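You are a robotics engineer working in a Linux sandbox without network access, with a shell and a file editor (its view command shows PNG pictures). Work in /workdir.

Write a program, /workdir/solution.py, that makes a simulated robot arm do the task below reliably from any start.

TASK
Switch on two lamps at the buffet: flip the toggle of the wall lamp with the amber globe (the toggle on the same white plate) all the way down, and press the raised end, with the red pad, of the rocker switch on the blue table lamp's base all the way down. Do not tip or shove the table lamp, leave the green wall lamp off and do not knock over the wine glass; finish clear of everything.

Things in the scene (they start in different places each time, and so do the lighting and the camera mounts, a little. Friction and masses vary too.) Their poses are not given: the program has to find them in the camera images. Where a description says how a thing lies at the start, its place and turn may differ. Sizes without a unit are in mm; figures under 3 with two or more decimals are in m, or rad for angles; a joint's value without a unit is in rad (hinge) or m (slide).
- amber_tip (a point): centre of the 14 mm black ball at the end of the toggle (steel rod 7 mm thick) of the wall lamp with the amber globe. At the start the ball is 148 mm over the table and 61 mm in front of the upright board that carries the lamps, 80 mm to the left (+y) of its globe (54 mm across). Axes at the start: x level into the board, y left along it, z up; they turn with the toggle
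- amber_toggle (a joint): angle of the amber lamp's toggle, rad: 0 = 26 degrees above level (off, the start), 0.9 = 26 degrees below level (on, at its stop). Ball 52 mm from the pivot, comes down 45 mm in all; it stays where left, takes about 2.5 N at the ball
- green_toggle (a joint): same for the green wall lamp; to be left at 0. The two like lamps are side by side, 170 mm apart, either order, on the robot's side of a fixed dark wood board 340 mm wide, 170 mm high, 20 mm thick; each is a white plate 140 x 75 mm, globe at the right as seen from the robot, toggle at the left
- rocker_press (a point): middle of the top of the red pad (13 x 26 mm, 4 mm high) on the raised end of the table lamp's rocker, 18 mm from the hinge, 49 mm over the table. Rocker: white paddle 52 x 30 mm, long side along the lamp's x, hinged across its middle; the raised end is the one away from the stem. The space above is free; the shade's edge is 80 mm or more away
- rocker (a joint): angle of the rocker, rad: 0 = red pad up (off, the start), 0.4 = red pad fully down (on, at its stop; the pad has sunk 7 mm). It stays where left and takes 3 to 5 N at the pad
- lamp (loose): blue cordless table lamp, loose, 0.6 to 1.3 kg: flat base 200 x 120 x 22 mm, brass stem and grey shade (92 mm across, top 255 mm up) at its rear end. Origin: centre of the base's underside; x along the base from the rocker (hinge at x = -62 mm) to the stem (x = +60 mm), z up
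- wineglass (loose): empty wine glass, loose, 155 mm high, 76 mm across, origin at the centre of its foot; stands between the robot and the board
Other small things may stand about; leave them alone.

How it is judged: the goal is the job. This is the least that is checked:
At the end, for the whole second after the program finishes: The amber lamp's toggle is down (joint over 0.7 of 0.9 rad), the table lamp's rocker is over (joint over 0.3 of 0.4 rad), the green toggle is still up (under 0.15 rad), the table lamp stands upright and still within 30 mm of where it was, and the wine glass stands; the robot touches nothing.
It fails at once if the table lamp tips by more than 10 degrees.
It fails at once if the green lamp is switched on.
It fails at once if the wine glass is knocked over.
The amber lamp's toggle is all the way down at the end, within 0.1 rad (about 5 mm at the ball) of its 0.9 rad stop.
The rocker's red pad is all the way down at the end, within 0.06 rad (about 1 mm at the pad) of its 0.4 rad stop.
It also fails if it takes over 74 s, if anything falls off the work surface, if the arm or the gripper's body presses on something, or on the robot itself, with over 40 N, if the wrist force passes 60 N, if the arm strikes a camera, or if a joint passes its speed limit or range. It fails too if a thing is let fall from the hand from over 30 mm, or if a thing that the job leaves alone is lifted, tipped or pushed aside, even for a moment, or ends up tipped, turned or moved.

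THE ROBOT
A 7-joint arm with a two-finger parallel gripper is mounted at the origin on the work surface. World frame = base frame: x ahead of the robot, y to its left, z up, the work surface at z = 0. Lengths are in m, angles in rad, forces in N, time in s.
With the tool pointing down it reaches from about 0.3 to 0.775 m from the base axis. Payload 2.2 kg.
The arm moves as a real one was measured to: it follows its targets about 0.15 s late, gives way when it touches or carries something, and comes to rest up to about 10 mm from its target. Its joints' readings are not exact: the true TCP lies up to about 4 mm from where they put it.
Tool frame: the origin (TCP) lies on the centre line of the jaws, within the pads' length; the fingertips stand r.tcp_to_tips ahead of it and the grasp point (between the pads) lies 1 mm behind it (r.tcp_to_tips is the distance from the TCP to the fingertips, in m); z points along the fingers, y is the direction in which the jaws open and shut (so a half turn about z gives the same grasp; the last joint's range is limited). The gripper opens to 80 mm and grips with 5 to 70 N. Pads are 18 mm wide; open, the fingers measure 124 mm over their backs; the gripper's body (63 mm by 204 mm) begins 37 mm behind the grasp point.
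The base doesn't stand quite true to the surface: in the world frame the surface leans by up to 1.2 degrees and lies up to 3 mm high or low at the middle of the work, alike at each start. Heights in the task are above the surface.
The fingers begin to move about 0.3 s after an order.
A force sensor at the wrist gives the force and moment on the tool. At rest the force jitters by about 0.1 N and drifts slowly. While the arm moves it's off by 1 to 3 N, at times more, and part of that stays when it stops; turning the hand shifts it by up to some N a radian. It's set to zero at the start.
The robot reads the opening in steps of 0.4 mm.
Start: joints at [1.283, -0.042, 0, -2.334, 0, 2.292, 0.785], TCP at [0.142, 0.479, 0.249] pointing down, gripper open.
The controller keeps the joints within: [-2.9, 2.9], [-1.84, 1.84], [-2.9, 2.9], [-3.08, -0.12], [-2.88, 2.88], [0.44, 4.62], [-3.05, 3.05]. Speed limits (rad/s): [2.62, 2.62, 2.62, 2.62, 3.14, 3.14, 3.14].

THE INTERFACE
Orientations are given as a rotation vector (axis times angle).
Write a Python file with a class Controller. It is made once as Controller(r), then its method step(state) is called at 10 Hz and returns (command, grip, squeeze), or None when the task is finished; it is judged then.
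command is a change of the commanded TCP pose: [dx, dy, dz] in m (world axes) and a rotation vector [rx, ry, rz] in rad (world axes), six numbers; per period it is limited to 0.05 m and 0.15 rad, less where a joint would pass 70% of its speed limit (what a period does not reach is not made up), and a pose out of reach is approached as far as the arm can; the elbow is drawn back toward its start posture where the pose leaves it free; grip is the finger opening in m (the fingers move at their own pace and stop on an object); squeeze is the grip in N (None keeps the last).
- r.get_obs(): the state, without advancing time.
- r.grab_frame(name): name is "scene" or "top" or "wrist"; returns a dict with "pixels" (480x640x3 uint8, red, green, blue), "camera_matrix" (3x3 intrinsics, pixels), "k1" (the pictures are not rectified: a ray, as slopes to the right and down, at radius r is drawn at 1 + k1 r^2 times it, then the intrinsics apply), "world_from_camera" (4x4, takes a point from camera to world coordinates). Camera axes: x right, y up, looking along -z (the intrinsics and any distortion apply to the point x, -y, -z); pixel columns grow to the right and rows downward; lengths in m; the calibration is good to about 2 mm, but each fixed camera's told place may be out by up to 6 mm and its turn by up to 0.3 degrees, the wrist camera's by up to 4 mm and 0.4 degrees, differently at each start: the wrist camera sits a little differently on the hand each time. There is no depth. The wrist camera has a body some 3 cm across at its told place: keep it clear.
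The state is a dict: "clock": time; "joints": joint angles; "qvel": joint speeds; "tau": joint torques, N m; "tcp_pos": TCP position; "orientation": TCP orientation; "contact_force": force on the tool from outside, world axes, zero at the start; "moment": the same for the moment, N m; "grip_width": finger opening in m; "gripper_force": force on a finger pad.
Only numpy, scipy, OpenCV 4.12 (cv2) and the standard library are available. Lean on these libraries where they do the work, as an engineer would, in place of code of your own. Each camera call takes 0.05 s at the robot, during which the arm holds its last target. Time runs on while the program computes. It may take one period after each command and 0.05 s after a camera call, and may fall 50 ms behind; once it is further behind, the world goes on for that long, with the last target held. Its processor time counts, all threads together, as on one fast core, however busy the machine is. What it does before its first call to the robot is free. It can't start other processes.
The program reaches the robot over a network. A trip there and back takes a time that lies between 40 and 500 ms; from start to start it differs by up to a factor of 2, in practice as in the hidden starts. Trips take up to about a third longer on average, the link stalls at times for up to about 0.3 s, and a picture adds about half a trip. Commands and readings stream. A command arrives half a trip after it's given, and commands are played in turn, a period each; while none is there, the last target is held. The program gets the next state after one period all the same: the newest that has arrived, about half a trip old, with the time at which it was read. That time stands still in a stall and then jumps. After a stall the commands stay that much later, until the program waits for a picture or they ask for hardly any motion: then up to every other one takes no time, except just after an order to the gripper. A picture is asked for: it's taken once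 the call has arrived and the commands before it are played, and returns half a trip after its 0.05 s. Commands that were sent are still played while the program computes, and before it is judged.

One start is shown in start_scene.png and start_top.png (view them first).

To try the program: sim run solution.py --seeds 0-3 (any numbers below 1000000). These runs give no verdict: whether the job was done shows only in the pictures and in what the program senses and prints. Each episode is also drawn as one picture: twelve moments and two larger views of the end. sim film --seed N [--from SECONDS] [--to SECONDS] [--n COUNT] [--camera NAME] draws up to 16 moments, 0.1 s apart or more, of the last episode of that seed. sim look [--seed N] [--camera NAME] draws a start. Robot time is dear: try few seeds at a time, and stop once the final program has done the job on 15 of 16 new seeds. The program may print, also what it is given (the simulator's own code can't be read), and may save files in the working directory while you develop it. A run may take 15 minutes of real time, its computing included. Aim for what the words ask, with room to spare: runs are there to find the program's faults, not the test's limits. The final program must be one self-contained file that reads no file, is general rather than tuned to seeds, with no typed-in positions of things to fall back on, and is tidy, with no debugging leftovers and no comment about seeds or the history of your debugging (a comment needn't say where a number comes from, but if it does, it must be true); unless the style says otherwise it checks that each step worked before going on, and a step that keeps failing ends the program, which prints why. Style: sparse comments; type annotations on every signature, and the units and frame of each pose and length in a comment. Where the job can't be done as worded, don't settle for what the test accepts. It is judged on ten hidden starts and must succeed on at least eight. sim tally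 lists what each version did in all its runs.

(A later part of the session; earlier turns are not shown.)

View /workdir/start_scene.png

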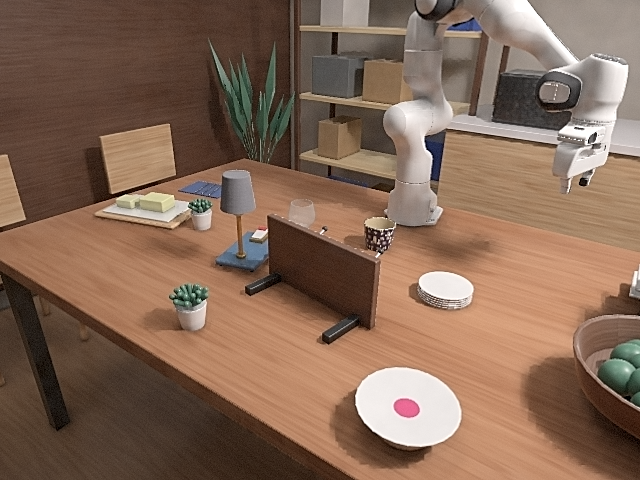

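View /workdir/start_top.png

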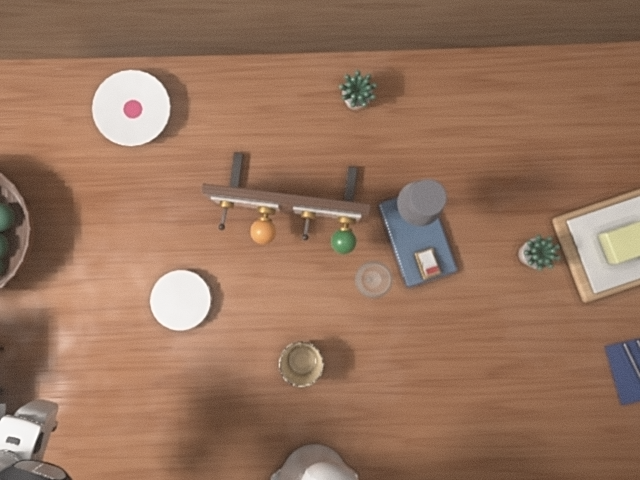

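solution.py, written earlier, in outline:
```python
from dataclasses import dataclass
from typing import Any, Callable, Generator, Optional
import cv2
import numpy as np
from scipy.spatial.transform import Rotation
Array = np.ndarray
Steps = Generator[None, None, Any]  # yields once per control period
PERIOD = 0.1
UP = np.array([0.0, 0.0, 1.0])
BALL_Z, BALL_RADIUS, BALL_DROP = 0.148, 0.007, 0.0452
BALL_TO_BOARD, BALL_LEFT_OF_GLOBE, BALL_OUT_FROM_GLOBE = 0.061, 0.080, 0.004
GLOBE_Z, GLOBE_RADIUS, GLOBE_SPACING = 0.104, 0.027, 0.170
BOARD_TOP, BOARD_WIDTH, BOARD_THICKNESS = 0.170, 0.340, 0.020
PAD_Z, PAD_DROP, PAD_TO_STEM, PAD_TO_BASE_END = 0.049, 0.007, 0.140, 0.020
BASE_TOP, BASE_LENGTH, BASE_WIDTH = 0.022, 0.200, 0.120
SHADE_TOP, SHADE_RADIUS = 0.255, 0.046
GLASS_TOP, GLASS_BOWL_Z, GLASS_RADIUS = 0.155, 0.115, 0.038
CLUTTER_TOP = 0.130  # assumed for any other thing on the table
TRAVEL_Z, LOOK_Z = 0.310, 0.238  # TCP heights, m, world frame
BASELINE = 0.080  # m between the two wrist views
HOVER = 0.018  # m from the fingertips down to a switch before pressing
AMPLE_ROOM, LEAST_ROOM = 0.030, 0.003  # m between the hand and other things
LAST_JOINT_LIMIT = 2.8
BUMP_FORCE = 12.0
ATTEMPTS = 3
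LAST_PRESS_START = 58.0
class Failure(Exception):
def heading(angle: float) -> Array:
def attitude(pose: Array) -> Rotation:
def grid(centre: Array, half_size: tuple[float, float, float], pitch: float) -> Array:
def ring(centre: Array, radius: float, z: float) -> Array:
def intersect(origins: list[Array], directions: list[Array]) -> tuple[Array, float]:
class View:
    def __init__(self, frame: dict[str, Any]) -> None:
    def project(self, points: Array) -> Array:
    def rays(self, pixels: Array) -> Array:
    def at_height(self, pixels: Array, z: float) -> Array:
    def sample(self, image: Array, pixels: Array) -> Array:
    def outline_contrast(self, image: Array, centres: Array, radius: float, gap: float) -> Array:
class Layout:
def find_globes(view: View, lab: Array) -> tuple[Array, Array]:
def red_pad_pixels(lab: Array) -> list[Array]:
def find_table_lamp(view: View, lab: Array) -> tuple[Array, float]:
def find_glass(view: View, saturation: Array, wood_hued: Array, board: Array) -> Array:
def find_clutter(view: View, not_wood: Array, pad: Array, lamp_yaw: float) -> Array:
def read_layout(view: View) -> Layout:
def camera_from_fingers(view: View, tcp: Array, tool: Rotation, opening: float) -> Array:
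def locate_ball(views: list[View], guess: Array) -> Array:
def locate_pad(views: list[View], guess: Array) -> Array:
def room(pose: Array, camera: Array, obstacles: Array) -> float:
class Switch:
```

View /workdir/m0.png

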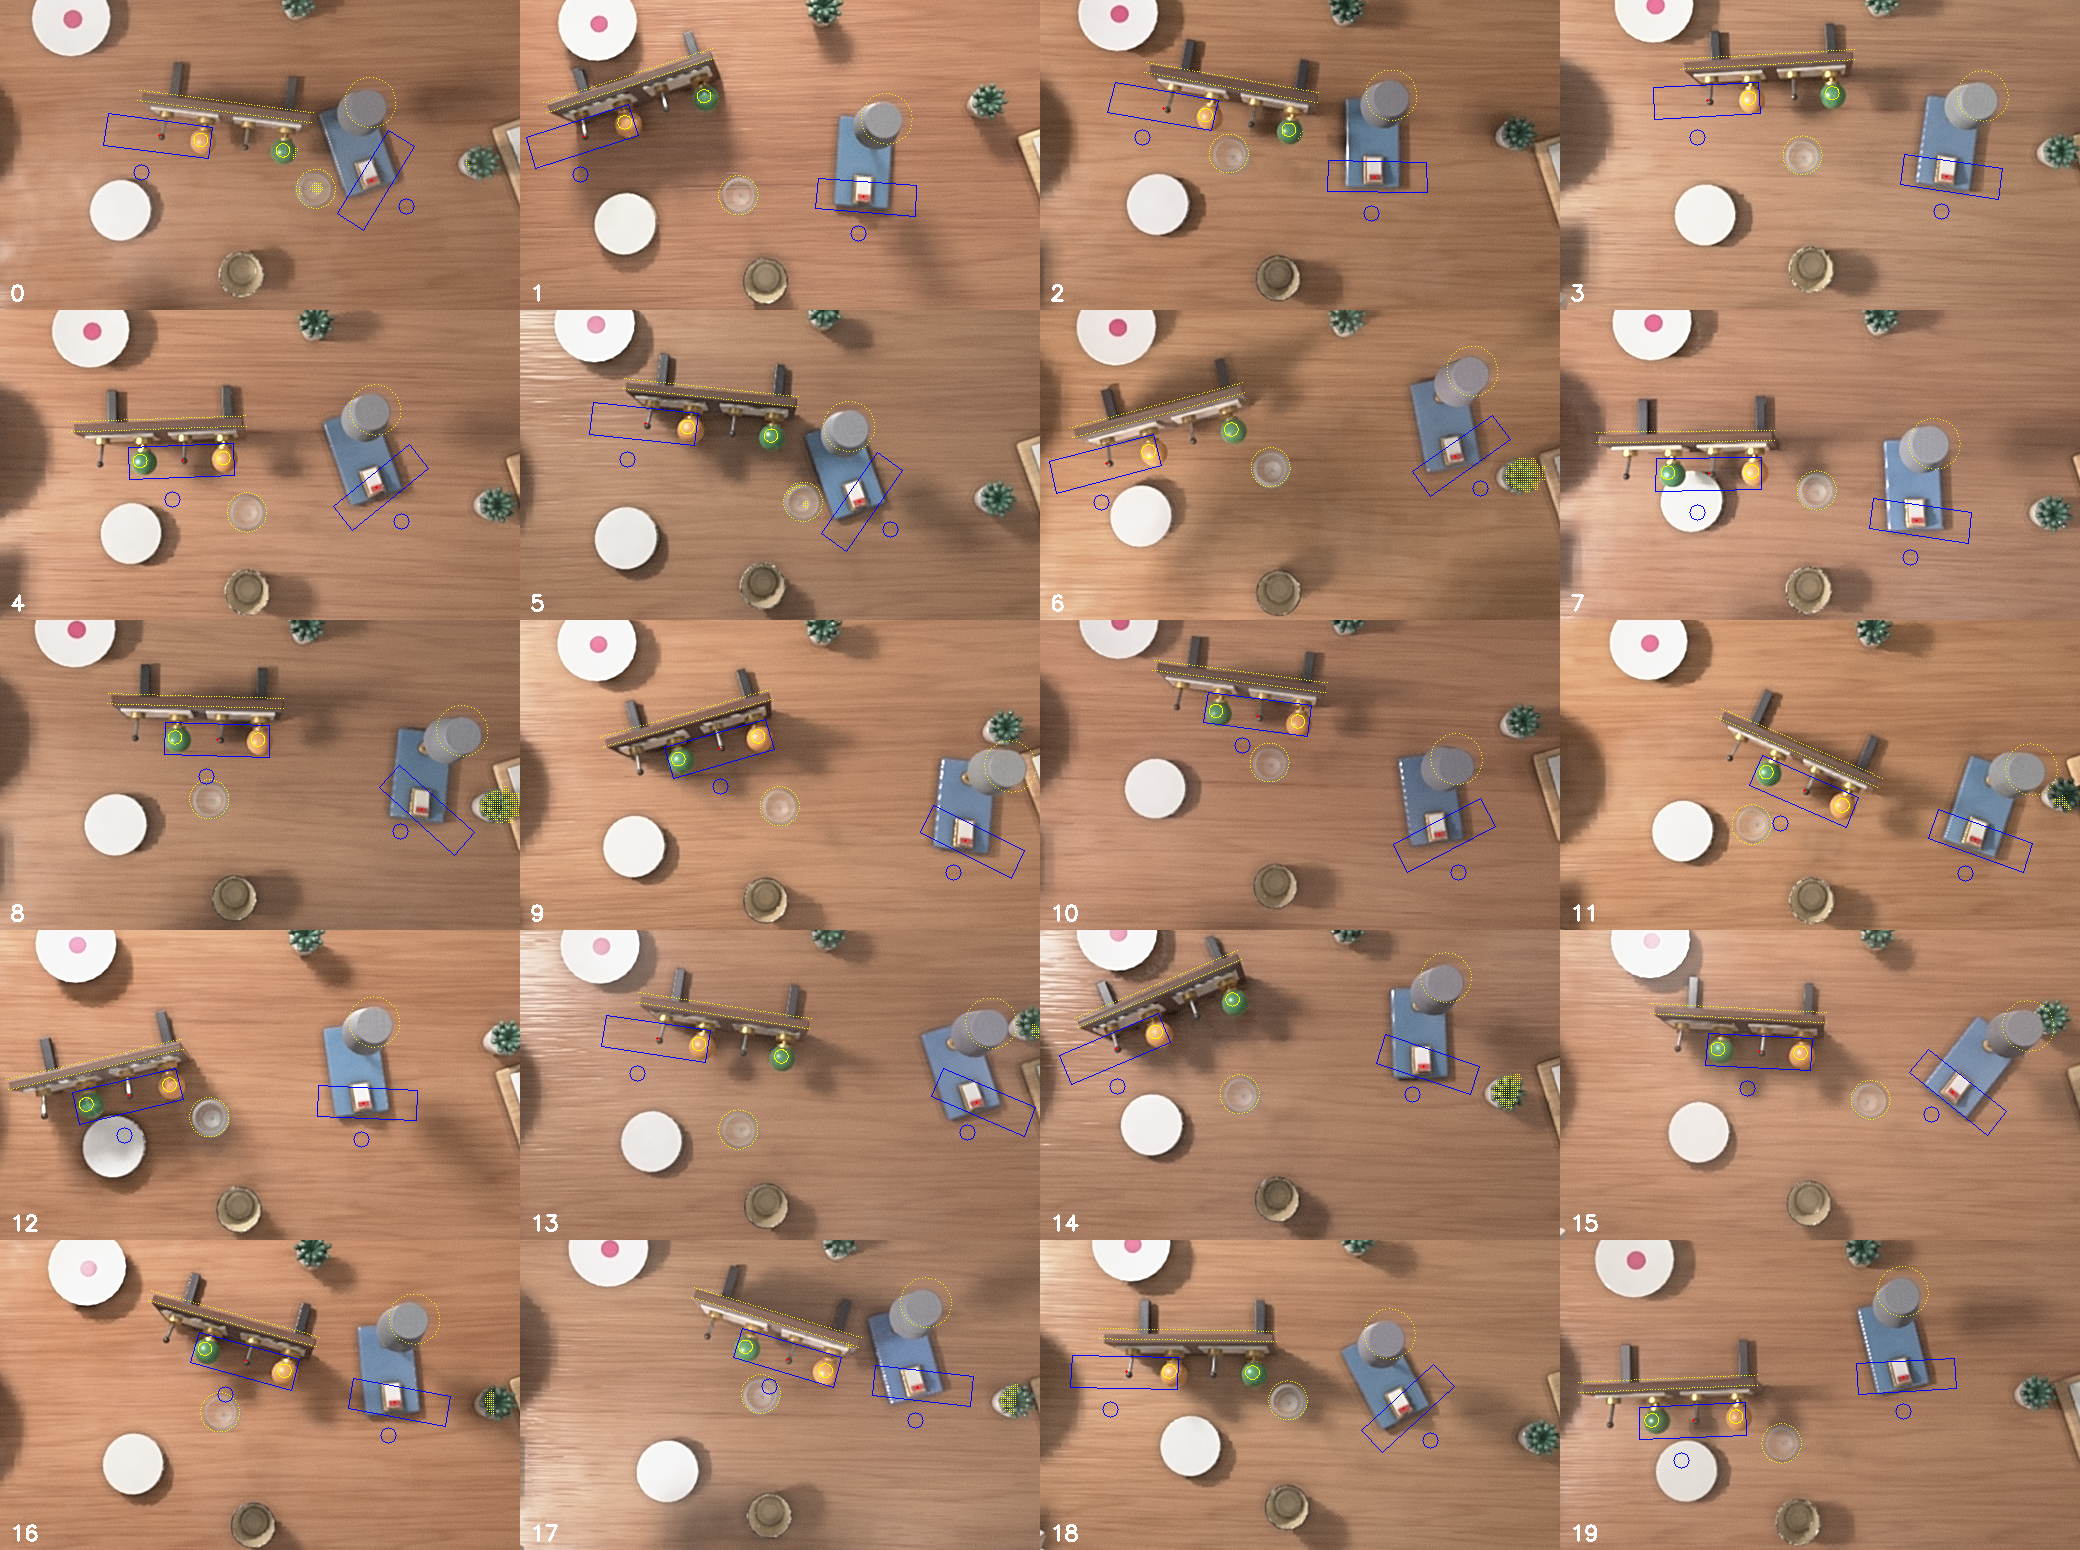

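```bash
cd /workdir; cat > dev/tail.py <<'E'


import pickle, os
_C = Controller
class _R:
    def __init__(s, r): s.r = r; s.tcp_to_tips = r.tcp_to_tips; s.fr = []
    def get_obs(s): return s.r.get_obs()
    def grab_frame(s, n):
        f = s.r.grab_frame(n); s.fr.append((n, f, s.r.get_obs())); return f
class Controller(_C):
    def __init__(s, r):
        super().__init__(_R(r)); s.log = []; s.marks = []
    def press(s, top, bottom, force):
        a = len(s.log); res = yield from super().press(top, bottom, force)
        s.marks.append((a, len(s.log), top, bottom))
        print('press', round(s.state['clock'],1), 'end-bottom mm', round(1e3*(s.state['tcp_pos'][2]-bottom),1), 'xy err', np.round(1e3*(s.state['tcp_pos'][:2]-s.pose[:2]),1), 'cmd depth', round(1e3*(s.state['tcp_pos'][2]-s.pose[2]),1))
        return res
    def measure(s, sw, lo):
        p = yield from super().measure(sw, lo); print('measure', round(s.state['clock'],1), p.round(4), ((p-sw.guess)*1e3).round(1)); return p
    def step(s, st):
        o = super().step(st); s.log.append((st, s.pose.copy(), s.trim.copy()))
        if o is None:
            n = os.urandom(2).hex(); print('log', n)
            pickle.dump((s.log, s.robot.fr, s.marks, s.camera_error), open(f'/workdir/data/r_{n}.pkl', 'wb'))
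        return o
E
cat > dev/run.sh <<'E'
cd /workdir; cat solution.py dev/tail.py > dev/logged.py; sim run dev/logged.py --seeds $1
E
cat > dev/show.py <<'E'
import pickle,sys,cv2,numpy as np
np.set_printoptions(precision=1,suppress=True)
log,fr,marks,ce=pickle.load(open(f'/workdir/data/r_{sys.argv[1]}.pkl','rb'))
for a,b,top,bot in marks:
    print('---')
    for st,p,t in log[a:b+8]:
        if st['tcp_pos'][2]<top+.03: print(f"{st['clock']:.2f} cmd {1e3*(p[2]-bot):.1f} z {1e3*(st['tcp_pos'][2]-bot):.1f}",1e3*(st['tcp_pos'][:2]-p[:2]),1e3*t[:2],st['contact_force'])
im=[f[1]['pixels'][...,::-1] for f in fr[2:]]
while len(im)%4: im.append(im[0]*0)
cv2.imwrite('/workdir/a.png',np.vstack([np.hstack(im[i:i+4]) for i in range(0,len(im),4)]))
E
bash dev/run.sh 0 | tee out.txt; python3 dev/show.py $(grep ' log ' out.txt | awk '{print $2}')
```

View /workdir/a.png

```text
seed 0: ran (49.77 s, 0.33 s of it while the program computed)
  peaks (forces smoothed over 0.04 s; joint_speed as a share of its limit): {'wrist_N': 17.99, 'joint_speed': 0.57}
  printed:
    amber toggle: 23 mm of room round the hand
    rocker: 40 mm of room round the hand
    measure 9.4 [0.5499 0.1121 0.1454] [-3.2 -7.  -2.6]
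    press 19.3 end-bottom mm -1.0 xy err [ 2.3 -0. ] cmd depth 13.7
    measure 23.2 [0.5499 0.1109 0.0992] [ -3.2  -8.3 -48.8]
    amber toggle: stop felt, seen 46.2 of 45.2 mm down and 1.3 mm aside
    measure 34.4 [ 0.4414 -0.1734  0.0479] [-2.4 -2.4 -1.1]
    press 42.3 end-bottom mm 3.3 xy err [-2.7 -2.2] cmd depth 17.5
    measure 46.8 [ 0.4376 -0.1758  0.0414] [-6.3 -4.9 -7.6]
    rocker: stop felt, seen 6.6 of 7.0 mm down and 4.6 mm aside
    Both lamps are on.
    log b306
seed 0 drawn, picture: /workdir/pics/film_15_0.png
1 run
---
12.79 cmd 63.2 z 73.9 [-4.7 -1.4] [ 2.3 -2.7] [-3.6 -1.9 -0.4]
12.89 cmd 63.2 z 66.5 [-3.6 -1.3] [ 2.3 -2.7] [-3.1 -2.8 -0.6]
12.99 cmd 63.2 z 63.2 [-2.9 -1.1] [ 2.7 -2.6] [-2.6 -3.  -0.2]
13.09 cmd 63.2 z 63.1 [-2.5 -1. ] [ 3.  -2.4] [-2.7 -2.3  0.1]
13.19 cmd 63.2 z 63.2 [-2.4 -0.9] [ 3.3 -2.3] [-2.6 -2.4  0.1]
13.29 cmd 63.2 z 63.2 [-2.3 -0.9] [ 3.6 -2.2] [-2.8 -2.4  0.2]
13.39 cmd 63.2 z 63.2 [-2.3 -0.9] [ 3.8 -2.1] [-2.4 -2.5  0.3]
13.49 cmd 63.2 z 63.2 [-2.2 -0.8] [ 4.1 -2. ] [-3.1 -2.4  0.1]
13.59 cmd 63.2 z 63.2 [-2.2 -0.7] [ 4.4 -1.9] [-2.8 -2.5  0. ]
13.69 cmd 63.2 z 63.3 [-2.1 -0.6] [ 4.6 -1.9] [-2.6 -2.2  0.4]
13.79 cmd 63.2 z 63.5 [-2.  -0.5] [ 4.9 -1.8] [-3.1 -2.8  0.1]
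13.89 cmd 63.2 z 63.6 [-1.8 -0.4] [ 5.1 -1.8] [-2.7 -2.4 -0.1]
13.99 cmd 63.2 z 63.8 [-1.6 -0.3] [ 5.3 -1.7] [-2.9 -2.6  0.5]
14.09 cmd 63.2 z 63.9 [-1.5 -0.3] [ 5.4 -1.7] [-2.9 -2.5  0.1]
14.19 cmd 63.2 z 64.1 [-1.3 -0.2] [ 5.6 -1.7] [-2.8 -2.6  0.2]
14.29 cmd 61.0 z 64.2 [-1.2 -0.2] [ 5.7 -1.6] [-2.8 -2.2  0.1]
14.39 cmd 58.8 z 64.3 [-1.1 -0.2] [ 5.9 -1.6] [-2.9 -2.4  0.1]
14.49 cmd 56.6 z 64.4 [-1.  -0.1] [ 6.  -1.6] [-2.8 -2.4  0.1]
14.59 cmd 54.4 z 64.4 [-0.9 -0.2] [ 6.1 -1.6] [-2.8 -2.3 -0.1]
14.69 cmd 52.2 z 63.8 [-1.1 -0.2] [ 6.2 -1.6] [-2.9 -2.5  0.2]
14.79 cmd 50.0 z 62.0 [-1.1 -0.2] [ 6.4 -1.5] [-2.8 -2.6  0.5]
14.88 cmd 47.8 z 59.6 [-0.9 -0.2] [ 6.5 -1.5] [-3.2 -3.1 -0.4]
14.98 cmd 45.6 z 57.0 [-0.7 -0.2] [ 6.6 -1.5] [-3.2 -2.3 -0.3]
15.09 cmd 43.4 z 54.4 [-0.5 -0.2] [ 6.6 -1.5] [-3.2 -2.1  0.3]
15.19 cmd 41.2 z 52.3 [-0.3 -0.2] [ 6.6 -1.4] [-2.4 -2.2  0.4]
15.29 cmd 39.0 z 50.3 [-0.1 -0.1] [ 6.7 -1.4] [-2.9 -2.  -0. ]
15.39 cmd 36.8 z 48.2 [ 0.1 -0.1] [ 6.6 -1.4] [-2.6 -3.1  0.3]
15.49 cmd 34.6 z 46.0 [ 0.2 -0.1] [ 6.6 -1.4] [-3.  -2.6  0.3]
15.59 cmd 32.4 z 44.1 [ 0.2 -0.1] [ 6.6 -1.4] [-5.  -3.2  3.6]
15.69 cmd 30.2 z 43.9 [ 0.2 -0.1] [ 6.6 -1.4] [-4.8 -3.   3.6]
15.79 cmd 28.0 z 43.4 [ 0.  -0.1] [ 6.6 -1.4] [-4.3 -2.7  3.8]
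15.89 cmd 25.8 z 41.6 [-0.1 -0. ] [ 6.6 -1.4] [-4.4 -2.8  3.7]
15.99 cmd 23.6 z 39.0 [-0.1  0. ] [ 6.6 -1.4] [-5.  -2.7  3.8]
16.09 cmd 21.4 z 36.1 [0.1 0.1] [ 6.6 -1.4] [-4.1 -2.5  3.4]
16.19 cmd 19.2 z 33.4 [0.2 0.1] [ 6.5 -1.4] [-3.8 -2.7  2.7]
16.29 cmd 17.0 z 31.0 [0.4 0.1] [ 6.5 -1.4] [-4.1 -3.1  2.8]
16.39 cmd 14.8 z 28.8 [0.5 0.1] [ 6.4 -1.4] [-4.8 -3.2  3. ]
16.49 cmd 12.6 z 26.7 [0.6 0.1] [ 6.4 -1.4] [-4.1 -2.6  2.8]
16.59 cmd 10.4 z 24.4 [0.7 0.1] [ 6.3 -1.4] [-4.4 -2.9  2.2]
16.69 cmd 8.2 z 22.2 [0.8 0.1] [ 6.2 -1.4] [-4.7 -2.1  2.4]
16.79 cmd 6.0 z 20.1 [0.8 0. ] [ 6.1 -1.5] [-4.1 -2.8  2.1]
16.89 cmd 3.8 z 18.0 [0.8 0. ] [ 6.  -1.5] [-3.4 -2.9  2.5]
16.99 cmd 1.6 z 15.8 [ 0.7 -0. ] [ 5.9 -1.5] [-4.  -3.   2.5]
17.09 cmd -0.6 z 13.6 [ 0.8 -0.1] [ 5.8 -1.4] [-3.7 -2.8  3. ]
17.19 cmd -1.4 z 11.3 [ 0.9 -0.1] [ 5.7 -1.4] [-3.6 -2.9  2.4]
17.29 cmd -2.2 z 9.2 [ 1.  -0.1] [ 5.6 -1.4] [-3.7 -2.9  2.3]
17.39 cmd -3.0 z 7.1 [ 1.3 -0.2] [ 5.4 -1.4] [-2.9 -2.9  2.4]
17.49 cmd -3.8 z 5.2 [ 1.6 -0.2] [ 5.2 -1.4] [-2.7 -2.6  2.3]
17.58 cmd -4.6 z 4.2 [ 2.  -0.1] [ 5.  -1.4] [-2.8 -2.6  2.7]
17.69 cmd -5.4 z 3.7 [ 2.1 -0.1] [ 4.7 -1.4] [-2.9 -2.7  2.6]
17.79 cmd -6.2 z 3.3 [ 2.2 -0.1] [ 4.5 -1.3] [-2.8 -2.8  2.9]
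17.89 cmd -7.0 z 2.8 [ 2.3 -0.1] [ 4.2 -1.3] [-2.4 -2.1  3.2]
17.99 cmd -7.8 z 2.1 [ 2.4 -0.1] [ 3.9 -1.3] [-2.3 -2.5  3.2]
18.09 cmd -8.6 z 1.4 [ 2.6 -0.1] [ 3.6 -1.3] [-2.4 -2.8  3.6]
18.19 cmd -9.4 z 0.6 [ 2.5 -0.1] [ 3.3 -1.3] [-2.4 -3.1  3.2]
18.29 cmd -10.2 z -0.3 [ 2.2 -0. ] [ 3.3 -1.3] [-2.  -2.8  4.3]
18.38 cmd -11.0 z -0.4 [ 2.2 -0. ] [ 3.3 -1.3] [-2.3 -2.5  5.3]
18.49 cmd -11.8 z -0.5 [ 2.2 -0. ] [ 3.3 -1.3] [-2.6 -3.   6. ]
18.59 cmd -12.5 z -0.6 [ 2.2 -0. ] [ 3.3 -1.3] [-2.9 -3.   7.1]
18.69 cmd -13.1 z -0.7 [ 2.2 -0. ] [ 3.3 -1.3] [-3.  -3.1  7.3]
18.79 cmd -13.6 z -0.7 [ 2.3 -0. ] [ 3.3 -1.3] [-2.9 -3.2  8. ]
18.89 cmd -14.0 z -0.8 [ 2.3 -0. ] [ 3.3 -1.3] [-3.  -3.   8.8]
18.99 cmd -14.3 z -0.9 [ 2.3 -0. ] [ 3.3 -1.3] [-3.3 -3.4  9.1]
19.09 cmd -14.5 z -0.9 [ 2.3 -0. ] [ 3.3 -1.3] [-3.4 -3.4  9.5]
19.19 cmd -14.7 z -0.9 [ 2.3 -0. ] [ 3.3 -1.3] [-3.5 -3.1 10.1]
19.29 cmd -12.7 z -1.0 [ 2.3 -0. ] [ 3.3 -1.3] [-3.7 -3.4 10.3]
19.38 cmd -7.1 z -1.0 [ 2.3 -0. ] [ 3.3 -1.3] [-3.7 -3.  10.9]
19.49 cmd 1.6 z -1.0 [ 2.3 -0. ] [ 3.3 -1.3] [-3.4 -3.5 10.9]
19.58 cmd 12.6 z -1.0 [ 2.3 -0. ] [ 3.3 -1.3] [-3.6 -3.2 10.9]
19.69 cmd 25.4 z -1.0 [ 2.3 -0. ] [ 3.3 -1.3] [-3.7 -3.3 10.9]
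19.79 cmd 39.4 z -0.6 [2.5 0. ] [ 3.3 -1.3] [-4.6 -3.2  6.2]
19.89 cmd 54.1 z 0.3 [2.8 0.2] [ 3.3 -1.3] [-4.7 -3.3  0.5]
19.98 cmd 68.7 z 3.8 [4.2 0.9] [ 3.3 -1.3] [-3.  -3.2 -1.2]
---
38.80 cmd 25.0 z 32.2 [-1.7 -0.2] [ 5.5 -4.6] [-1.3 -3.8  0.1]
38.90 cmd 25.0 z 28.9 [-1.6 -0.1] [ 5.5 -4.6] [-2.1 -4.3  0.4]
39.00 cmd 25.0 z 27.5 [-1.1 -0.2] [ 5.6 -4.6] [-2.1 -3.9  0.1]
39.10 cmd 22.8 z 27.5 [-0.6 -0.3] [ 5.7 -4.5] [-2.1 -3.6  0.5]
39.19 cmd 20.6 z 27.7 [-0.3 -0.5] [ 5.7 -4.5] [-2.  -3.6  0. ]
39.30 cmd 18.4 z 27.7 [-0.3 -0.5] [ 5.7 -4.4] [-2.1 -3.5  0.2]
39.40 cmd 16.2 z 27.7 [-0.2 -0.5] [ 5.8 -4.4] [-2.  -4.   0.4]
39.50 cmd 14.0 z 27.0 [-0.4 -0.3] [ 5.8 -4.3] [-2.4 -3.7  0.4]
39.59 cmd 11.8 z 25.4 [-0.6 -0.2] [ 5.9 -4.3] [-1.8 -3.8  0.4]
39.70 cmd 9.6 z 22.7 [-0.9  0. ] [ 6.  -4.3] [-1.4 -3.9  0.3]
39.80 cmd 7.4 z 20.1 [-1.1  0.1] [ 6.1 -4.3] [-2.7 -4.1 -0.4]
39.89 cmd 5.2 z 18.0 [-1.   0.1] [ 6.2 -4.3] [-1.9 -4.2  0.5]
39.99 cmd 3.0 z 15.9 [-0.8  0.1] [ 6.3 -4.3] [-1.5 -3.7 -0.1]
40.10 cmd 0.8 z 13.6 [-0.7  0.1] [ 6.4 -4.4] [-2.4 -4.1  0.2]
40.20 cmd -1.4 z 11.5 [-0.6  0. ] [ 6.5 -4.4] [-1.7 -3.8  0.5]
40.29 cmd -2.2 z 10.2 [-0.7 -0.2] [ 6.6 -4.3] [-4.  -3.   3.7]
40.40 cmd -3.0 z 9.7 [-1.  -0.3] [ 6.6 -4.3] [-4.1 -3.8  4.6]
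40.50 cmd -3.8 z 8.8 [-1.2 -0.6] [ 6.6 -4.3] [-3.5 -4.4  4.8]
40.59 cmd -4.6 z 7.4 [-1.3 -0.9] [ 6.6 -4.3] [-4.1 -4.5  5.3]
40.70 cmd -5.4 z 6.3 [-1.7 -1.4] [ 6.6 -4.3] [-5.1 -4.3  7. ]
40.80 cmd -6.2 z 6.2 [-1.8 -1.4] [ 6.6 -4.3] [-5.6 -4.3  7.3]
40.89 cmd -7.0 z 6.1 [-1.8 -1.4] [ 6.6 -4.3] [-5.9 -4.   7.8]
41.00 cmd -7.8 z 5.7 [-2.  -1.6] [ 6.6 -4.3] [-6.6 -4.5  8.1]
41.10 cmd -8.6 z 5.1 [-2.4 -1.8] [ 6.6 -4.3] [-6.9 -4.8  8.6]
41.20 cmd -9.4 z 4.3 [-2.7 -2. ] [ 6.6 -4.3] [-6.2 -4.9  7.8]
41.30 cmd -10.0 z 3.5 [-2.7 -2.2] [ 6.6 -4.3] [-7.9 -4.1 12. ]
41.40 cmd -10.6 z 3.5 [-2.7 -2.2] [ 6.6 -4.3] [-8.1 -4.4 11.9]
41.49 cmd -11.3 z 3.5 [-2.7 -2.2] [ 6.6 -4.3] [-8.  -4.3 11.5]
41.60 cmd -11.9 z 3.5 [-2.7 -2.2] [ 6.6 -4.3] [-7.9 -4.1 11.8]
41.70 cmd -12.5 z 3.4 [-2.7 -2.2] [ 6.6 -4.3] [-7.9 -4.2 12.5]
41.80 cmd -13.0 z 3.4 [-2.7 -2.2] [ 6.6 -4.3] [-8.  -4.4 13.2]
41.90 cmd -13.4 z 3.4 [-2.7 -2.2] [ 6.6 -4.3] [-8.3 -4.5 13.8]
42.00 cmd -13.7 z 3.3 [-2.7 -2.2] [ 6.6 -4.3] [-8.5 -4.  14.6]
42.10 cmd -13.9 z 3.3 [-2.7 -2.2] [ 6.6 -4.3] [-8.8 -4.  14.9]
42.20 cmd -14.2 z 3.3 [-2.7 -2.2] [ 6.6 -4.3] [-9.1 -3.7 15.2]
42.30 cmd -12.9 z 3.3 [-2.7 -2.2] [ 6.6 -4.3] [-9.1 -4.  15.7]
42.39 cmd -9.0 z 3.3 [-2.7 -2.2] [ 6.6 -4.3] [-9.1 -3.7 16.2]
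42.50 cmd -2.9 z 3.3 [-2.7 -2.2] [ 6.6 -4.3] [-9.4 -3.9 16.2]
42.60 cmd 5.1 z 3.3 [-2.7 -2.3] [ 6.6 -4.3] [-9.4 -4.  16.4]
42.69 cmd 14.9 z 3.3 [-2.7 -2.3] [ 6.6 -4.3] [-9.4 -3.6 16.6]
42.80 cmd 26.1 z 3.3 [-2.6 -2.3] [ 6.6 -4.3] [-10.2  -3.4  15.8]
42.90 cmd 38.5 z 3.8 [-1.9 -2.3] [ 6.6 -4.3] [-4.7 -3.6  3.5]
43.00 cmd 51.8 z 5.3 [ 1.4 -1.8] [ 6.6 -4.3] [-1.7 -3.6  0.4]
```

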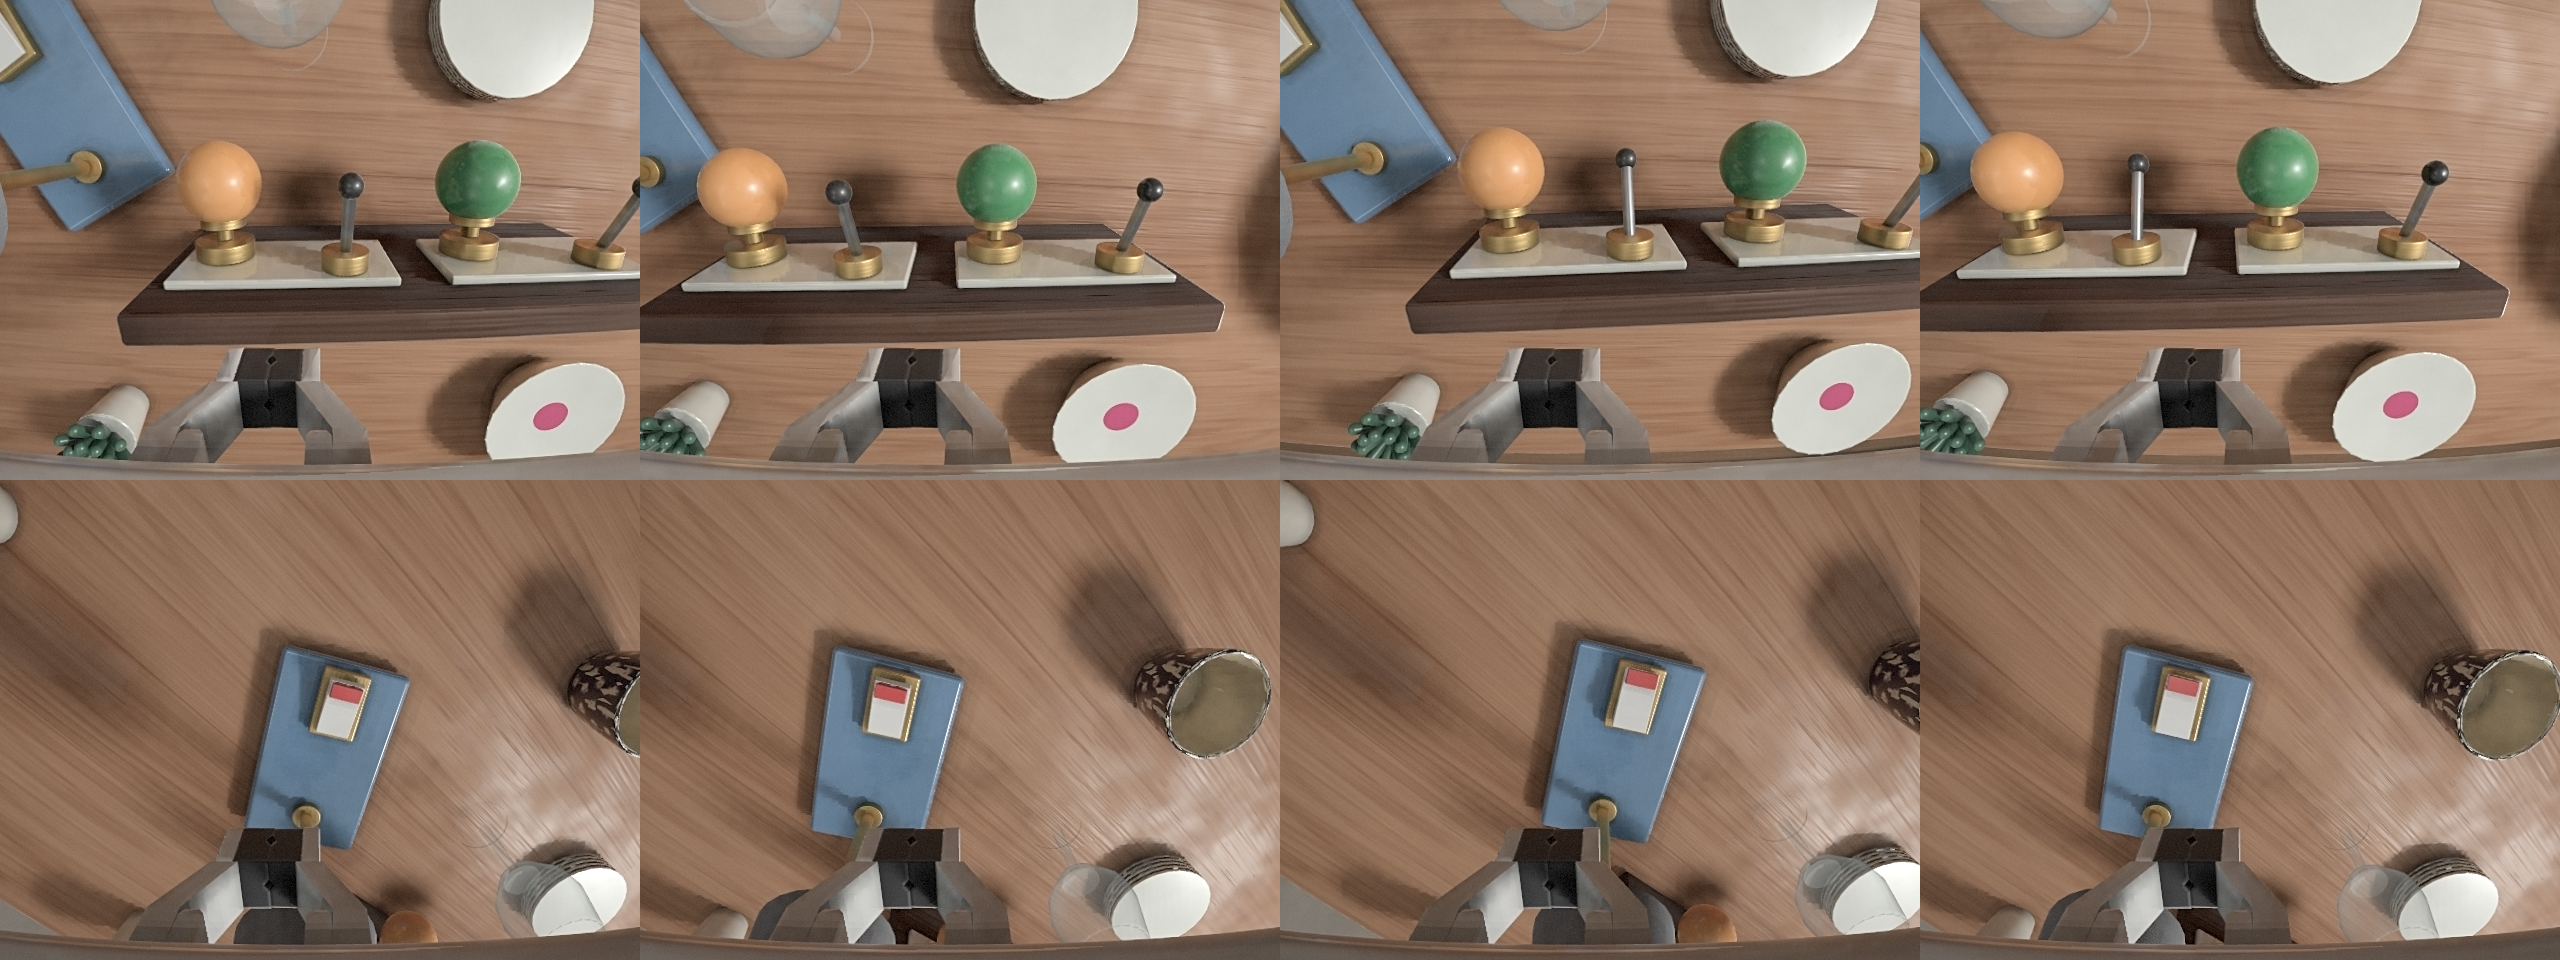

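```bash
cd /workdir; cat > dev/chk.py <<'E'
import pickle,sys,cv2,numpy as np
sys.path.insert(0,'/workdir'); import solution as S
np.set_printoptions(precision=1,suppress=True)
for n in sys.argv[1:]:
    log,fr,marks,ce=pickle.load(open(f'/workdir/data/r_{n}.pkl','rb'))
    V=[S.View(f[1]) for f in fr[2:]]
    for v in V: v.eye+=v.axes@ce
    L=S.read_layout(S.View(fr[1][1]))
    # base corners at the rocker end, before and after
    def corners(v):
        lab=cv2.cvtColor(v.rgb,cv2.COLOR_RGB2LAB); m=(lab[...,2]<-6).astype(np.uint8)
        m=cv2.morphologyEx(m,cv2.MORPH_OPEN,np.ones((3,3)))
        c=max(cv2.findContours(m,cv2.RETR_EXTERNAL,cv2.CHAIN_APPROX_NONE)[0],key=cv2.contourArea)[:,0]
        P=v.at_height(c,.022)-L.pad; a=P@S.heading(L.lamp_yaw); b=P@S.heading(L.lamp_yaw+np.pi/2)
        k=(a>0)&(a<.06); e=(abs(b)<.055)&(abs(b)>.03)&(a<0)
        return np.array([np.median(a[e]),np.median(b[k&(b>.04)]),np.median(b[k&(b<-.04)])])*1e3
    print(n,'base edges shift mm',corners(V[-1])-corners(V[-3]),corners(V[-2])-corners(V[-4]))
    left=S.heading(L.board_yaw+np.pi/2)
    for a,b,top,bot in marks:
        F=np.array([l[0]['contact_force'] for l in log[a:b+6]]); z=np.array([l[0]['tcp_pos'][2] for l in log[a:b+6]])
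        i=np.flatnonzero(z>top+.012)[-1]; F=F-np.median(F[i-4:i],0)
        mv=(z>z.min()+.0015)&(z<top)
        print('   peak Fz %.1f side %.1f | moving Fz max %.1f | touch at %.1f stop at %.1f'%(F[:,2].max(),np.linalg.norm(F[i:,:2],axis=1).max(),F[mv,2].max(),1e3*(z[i+np.argmax(F[i:,2]>1.8)]-top),1e3*(z.min()-bot)))
E
python3 dev/chk.py b306; python3 -c "
import pickle,numpy as np
np.set_printoptions(precision=3,suppress=True)
log,fr,marks,ce=pickle.load(open('data/r_b306.pkl','rb'))
print([round(f[2]['clock'],1) for f in fr])
for st,p,t in log:
  if 23<st['clock']<39: print(round(st['clock'],1),p,round(abs(st['qvel']).max(),3))
" | awk 'NR==1||NR%2==0'
```

View /workdir/pics/film_15_0.png

```text
b306 base edges shift mm [-0.1 -0.2 -0.1] [-0.4  0.  -0.1]
   peak Fz 10.7 side 2.4 | moving Fz max 3.6 | touch at -1.1 stop at -1.0
   peak Fz 16.2 side 8.3 | moving Fz max 8.2 | touch at 3.2 stop at 3.3
[0.2, 0.5, 8.4, 9.7, 22.1, 23.5, 33.2, 34.7, 45.7, 47.1]
23.1 [0.596 0.161 0.238 3.19  0.   ] 0.027
23.6 [0.596 0.161 0.249 3.19  0.   ] 0.002
23.8 [0.596 0.161 0.274 3.19  0.   ] 0.024
24.0 [0.596 0.161 0.299 3.19  0.   ] 0.19
24.2 [0.596 0.161 0.31  3.19  0.   ] 0.322
24.4 [0.596 0.16  0.31  3.176 0.   ] 0.247
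24.6 [0.595 0.158 0.31  3.137 0.   ] 0.051
24.8 [0.594 0.154 0.31  3.074 0.   ] 0.095
25.0 [0.592 0.148 0.31  2.989 0.   ] 0.2
25.2 [0.589 0.141 0.31  2.883 0.   ] 0.306
25.4 [0.586 0.133 0.31  2.757 0.   ] 0.404
25.6 [0.583 0.124 0.31  2.613 0.   ] 0.495
25.8 [0.58  0.113 0.31  2.453 0.   ] 0.583
26.0 [0.576 0.102 0.31  2.278 0.   ] 0.662
26.2 [0.572 0.09  0.31  2.09  0.   ] 0.735
26.4 [0.567 0.077 0.31  1.891 0.   ] 0.798
26.6 [0.562 0.063 0.31  1.681 0.   ] 0.851
26.8 [0.558 0.049 0.31  1.463 0.   ] 0.901
26.9 [0.552 0.034 0.31  1.238 0.   ] 0.921
27.2 [0.547 0.019 0.31  1.007 0.   ] 0.561
27.4 [0.542 0.004 0.31  0.772 0.   ] 0.828
27.6 [ 0.537 -0.011  0.31   0.536  0.   ] 0.97
27.8 [ 0.531 -0.027  0.31   0.298  0.   ] 1.034
28.0 [ 0.526 -0.042  0.31   0.061  0.   ] 1.041
28.2 [ 0.521 -0.057  0.31  -0.173  0.   ] 1.046
28.4 [ 0.516 -0.072  0.31  -0.404  0.   ] 1.049
28.4 [ 0.511 -0.087  0.31  -0.629  0.   ] 1.049
28.8 [ 0.506 -0.101  0.31  -0.847  0.   ] 0.708
29.0 [ 0.501 -0.115  0.31  -1.057  0.   ] 0.942
29.2 [ 0.497 -0.128  0.31  -1.257  0.   ] 0.955
29.4 [ 0.493 -0.14   0.31  -1.445  0.   ] 0.938
29.6 [ 0.489 -0.151  0.31  -1.619  0.   ] 0.894
29.8 [ 0.485 -0.162  0.31  -1.779  0.   ] 0.845
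30.0 [ 0.482 -0.171  0.31  -1.923  0.   ] 0.791
30.1 [ 0.479 -0.179  0.31  -2.049  0.   ] 0.758
30.4 [ 0.477 -0.186  0.31  -2.155  0.   ] 0.666
30.6 [ 0.475 -0.192  0.31  -2.241  0.   ] 0.594
30.8 [ 0.473 -0.196  0.31  -2.304  0.   ] 0.517
31.0 [ 0.472 -0.198  0.31  -2.343  0.   ] 0.426
31.2 [ 0.472 -0.199  0.31  -2.356  0.   ] 0.334
31.4 [ 0.472 -0.199  0.291 -2.356  0.   ] 0.236
31.6 [ 0.472 -0.199  0.257 -2.356  0.   ] 0.13
31.8 [ 0.472 -0.199  0.238 -2.356  0.   ] 0.062
32.0 [ 0.472 -0.199  0.238 -2.356  0.   ] 0.407
32.2 [ 0.472 -0.199  0.238 -2.356  0.   ] 0.409
32.4 [ 0.472 -0.199  0.238 -2.356  0.   ] 0.059
32.6 [ 0.472 -0.199  0.238 -2.356  0.   ] 0.029
33.3 [ 0.457 -0.185  0.238 -2.356  0.   ] 0.008
33.5 [ 0.43  -0.157  0.238 -2.356  0.   ] 0.017
33.7 [ 0.416 -0.143  0.238 -2.356  0.   ] 0.354
33.9 [ 0.416 -0.143  0.238 -2.356  0.   ] 0.543
34.1 [ 0.416 -0.143  0.238 -2.356  0.   ] 0.261
34.3 [ 0.416 -0.143  0.238 -2.356  0.   ] 0.031
34.8 [ 0.428 -0.158  0.238 -2.356  0.   ] 0.004
35.0 [ 0.441 -0.174  0.238 -2.356  0.   ] 0.038
35.2 [ 0.441 -0.174  0.238 -2.356  0.   ] 0.235
35.4 [ 0.441 -0.174  0.238 -2.356  0.   ] 0.236
35.6 [ 0.441 -0.174  0.238 -2.356  0.   ] 0.027
35.8 [ 0.441 -0.174  0.238 -2.356  0.   ] 0.011
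36.0 [ 0.441 -0.174  0.238 -2.356  0.   ] 0.002
36.2 [ 0.441 -0.174  0.238 -2.356  0.   ] 0.006
36.4 [ 0.441 -0.174  0.238 -2.356  0.   ] 0.009
36.6 [ 0.441 -0.174  0.237 -2.356  0.   ] 0.01
36.8 [ 0.441 -0.174  0.229 -2.356  0.   ] 0.007
37.0 [ 0.441 -0.174  0.215 -2.356  0.   ] 0.021
37.2 [ 0.441 -0.174  0.195 -2.356  0.   ] 0.117
37.4 [ 0.441 -0.174  0.173 -2.356  0.   ] 0.216
37.6 [ 0.441 -0.174  0.15  -2.356  0.   ] 0.271
37.8 [ 0.441 -0.174  0.127 -2.356  0.   ] 0.298
38.0 [ 0.441 -0.174  0.106 -2.356  0.   ] 0.3
38.2 [ 0.441 -0.174  0.09  -2.356  0.   ] 0.284
38.4 [ 0.441 -0.174  0.078 -2.356  0.   ] 0.254
38.6 [ 0.441 -0.174  0.074 -2.356  0.   ] 0.198
38.8 [ 0.441 -0.174  0.074 -2.356  0.   ] 0.124
```

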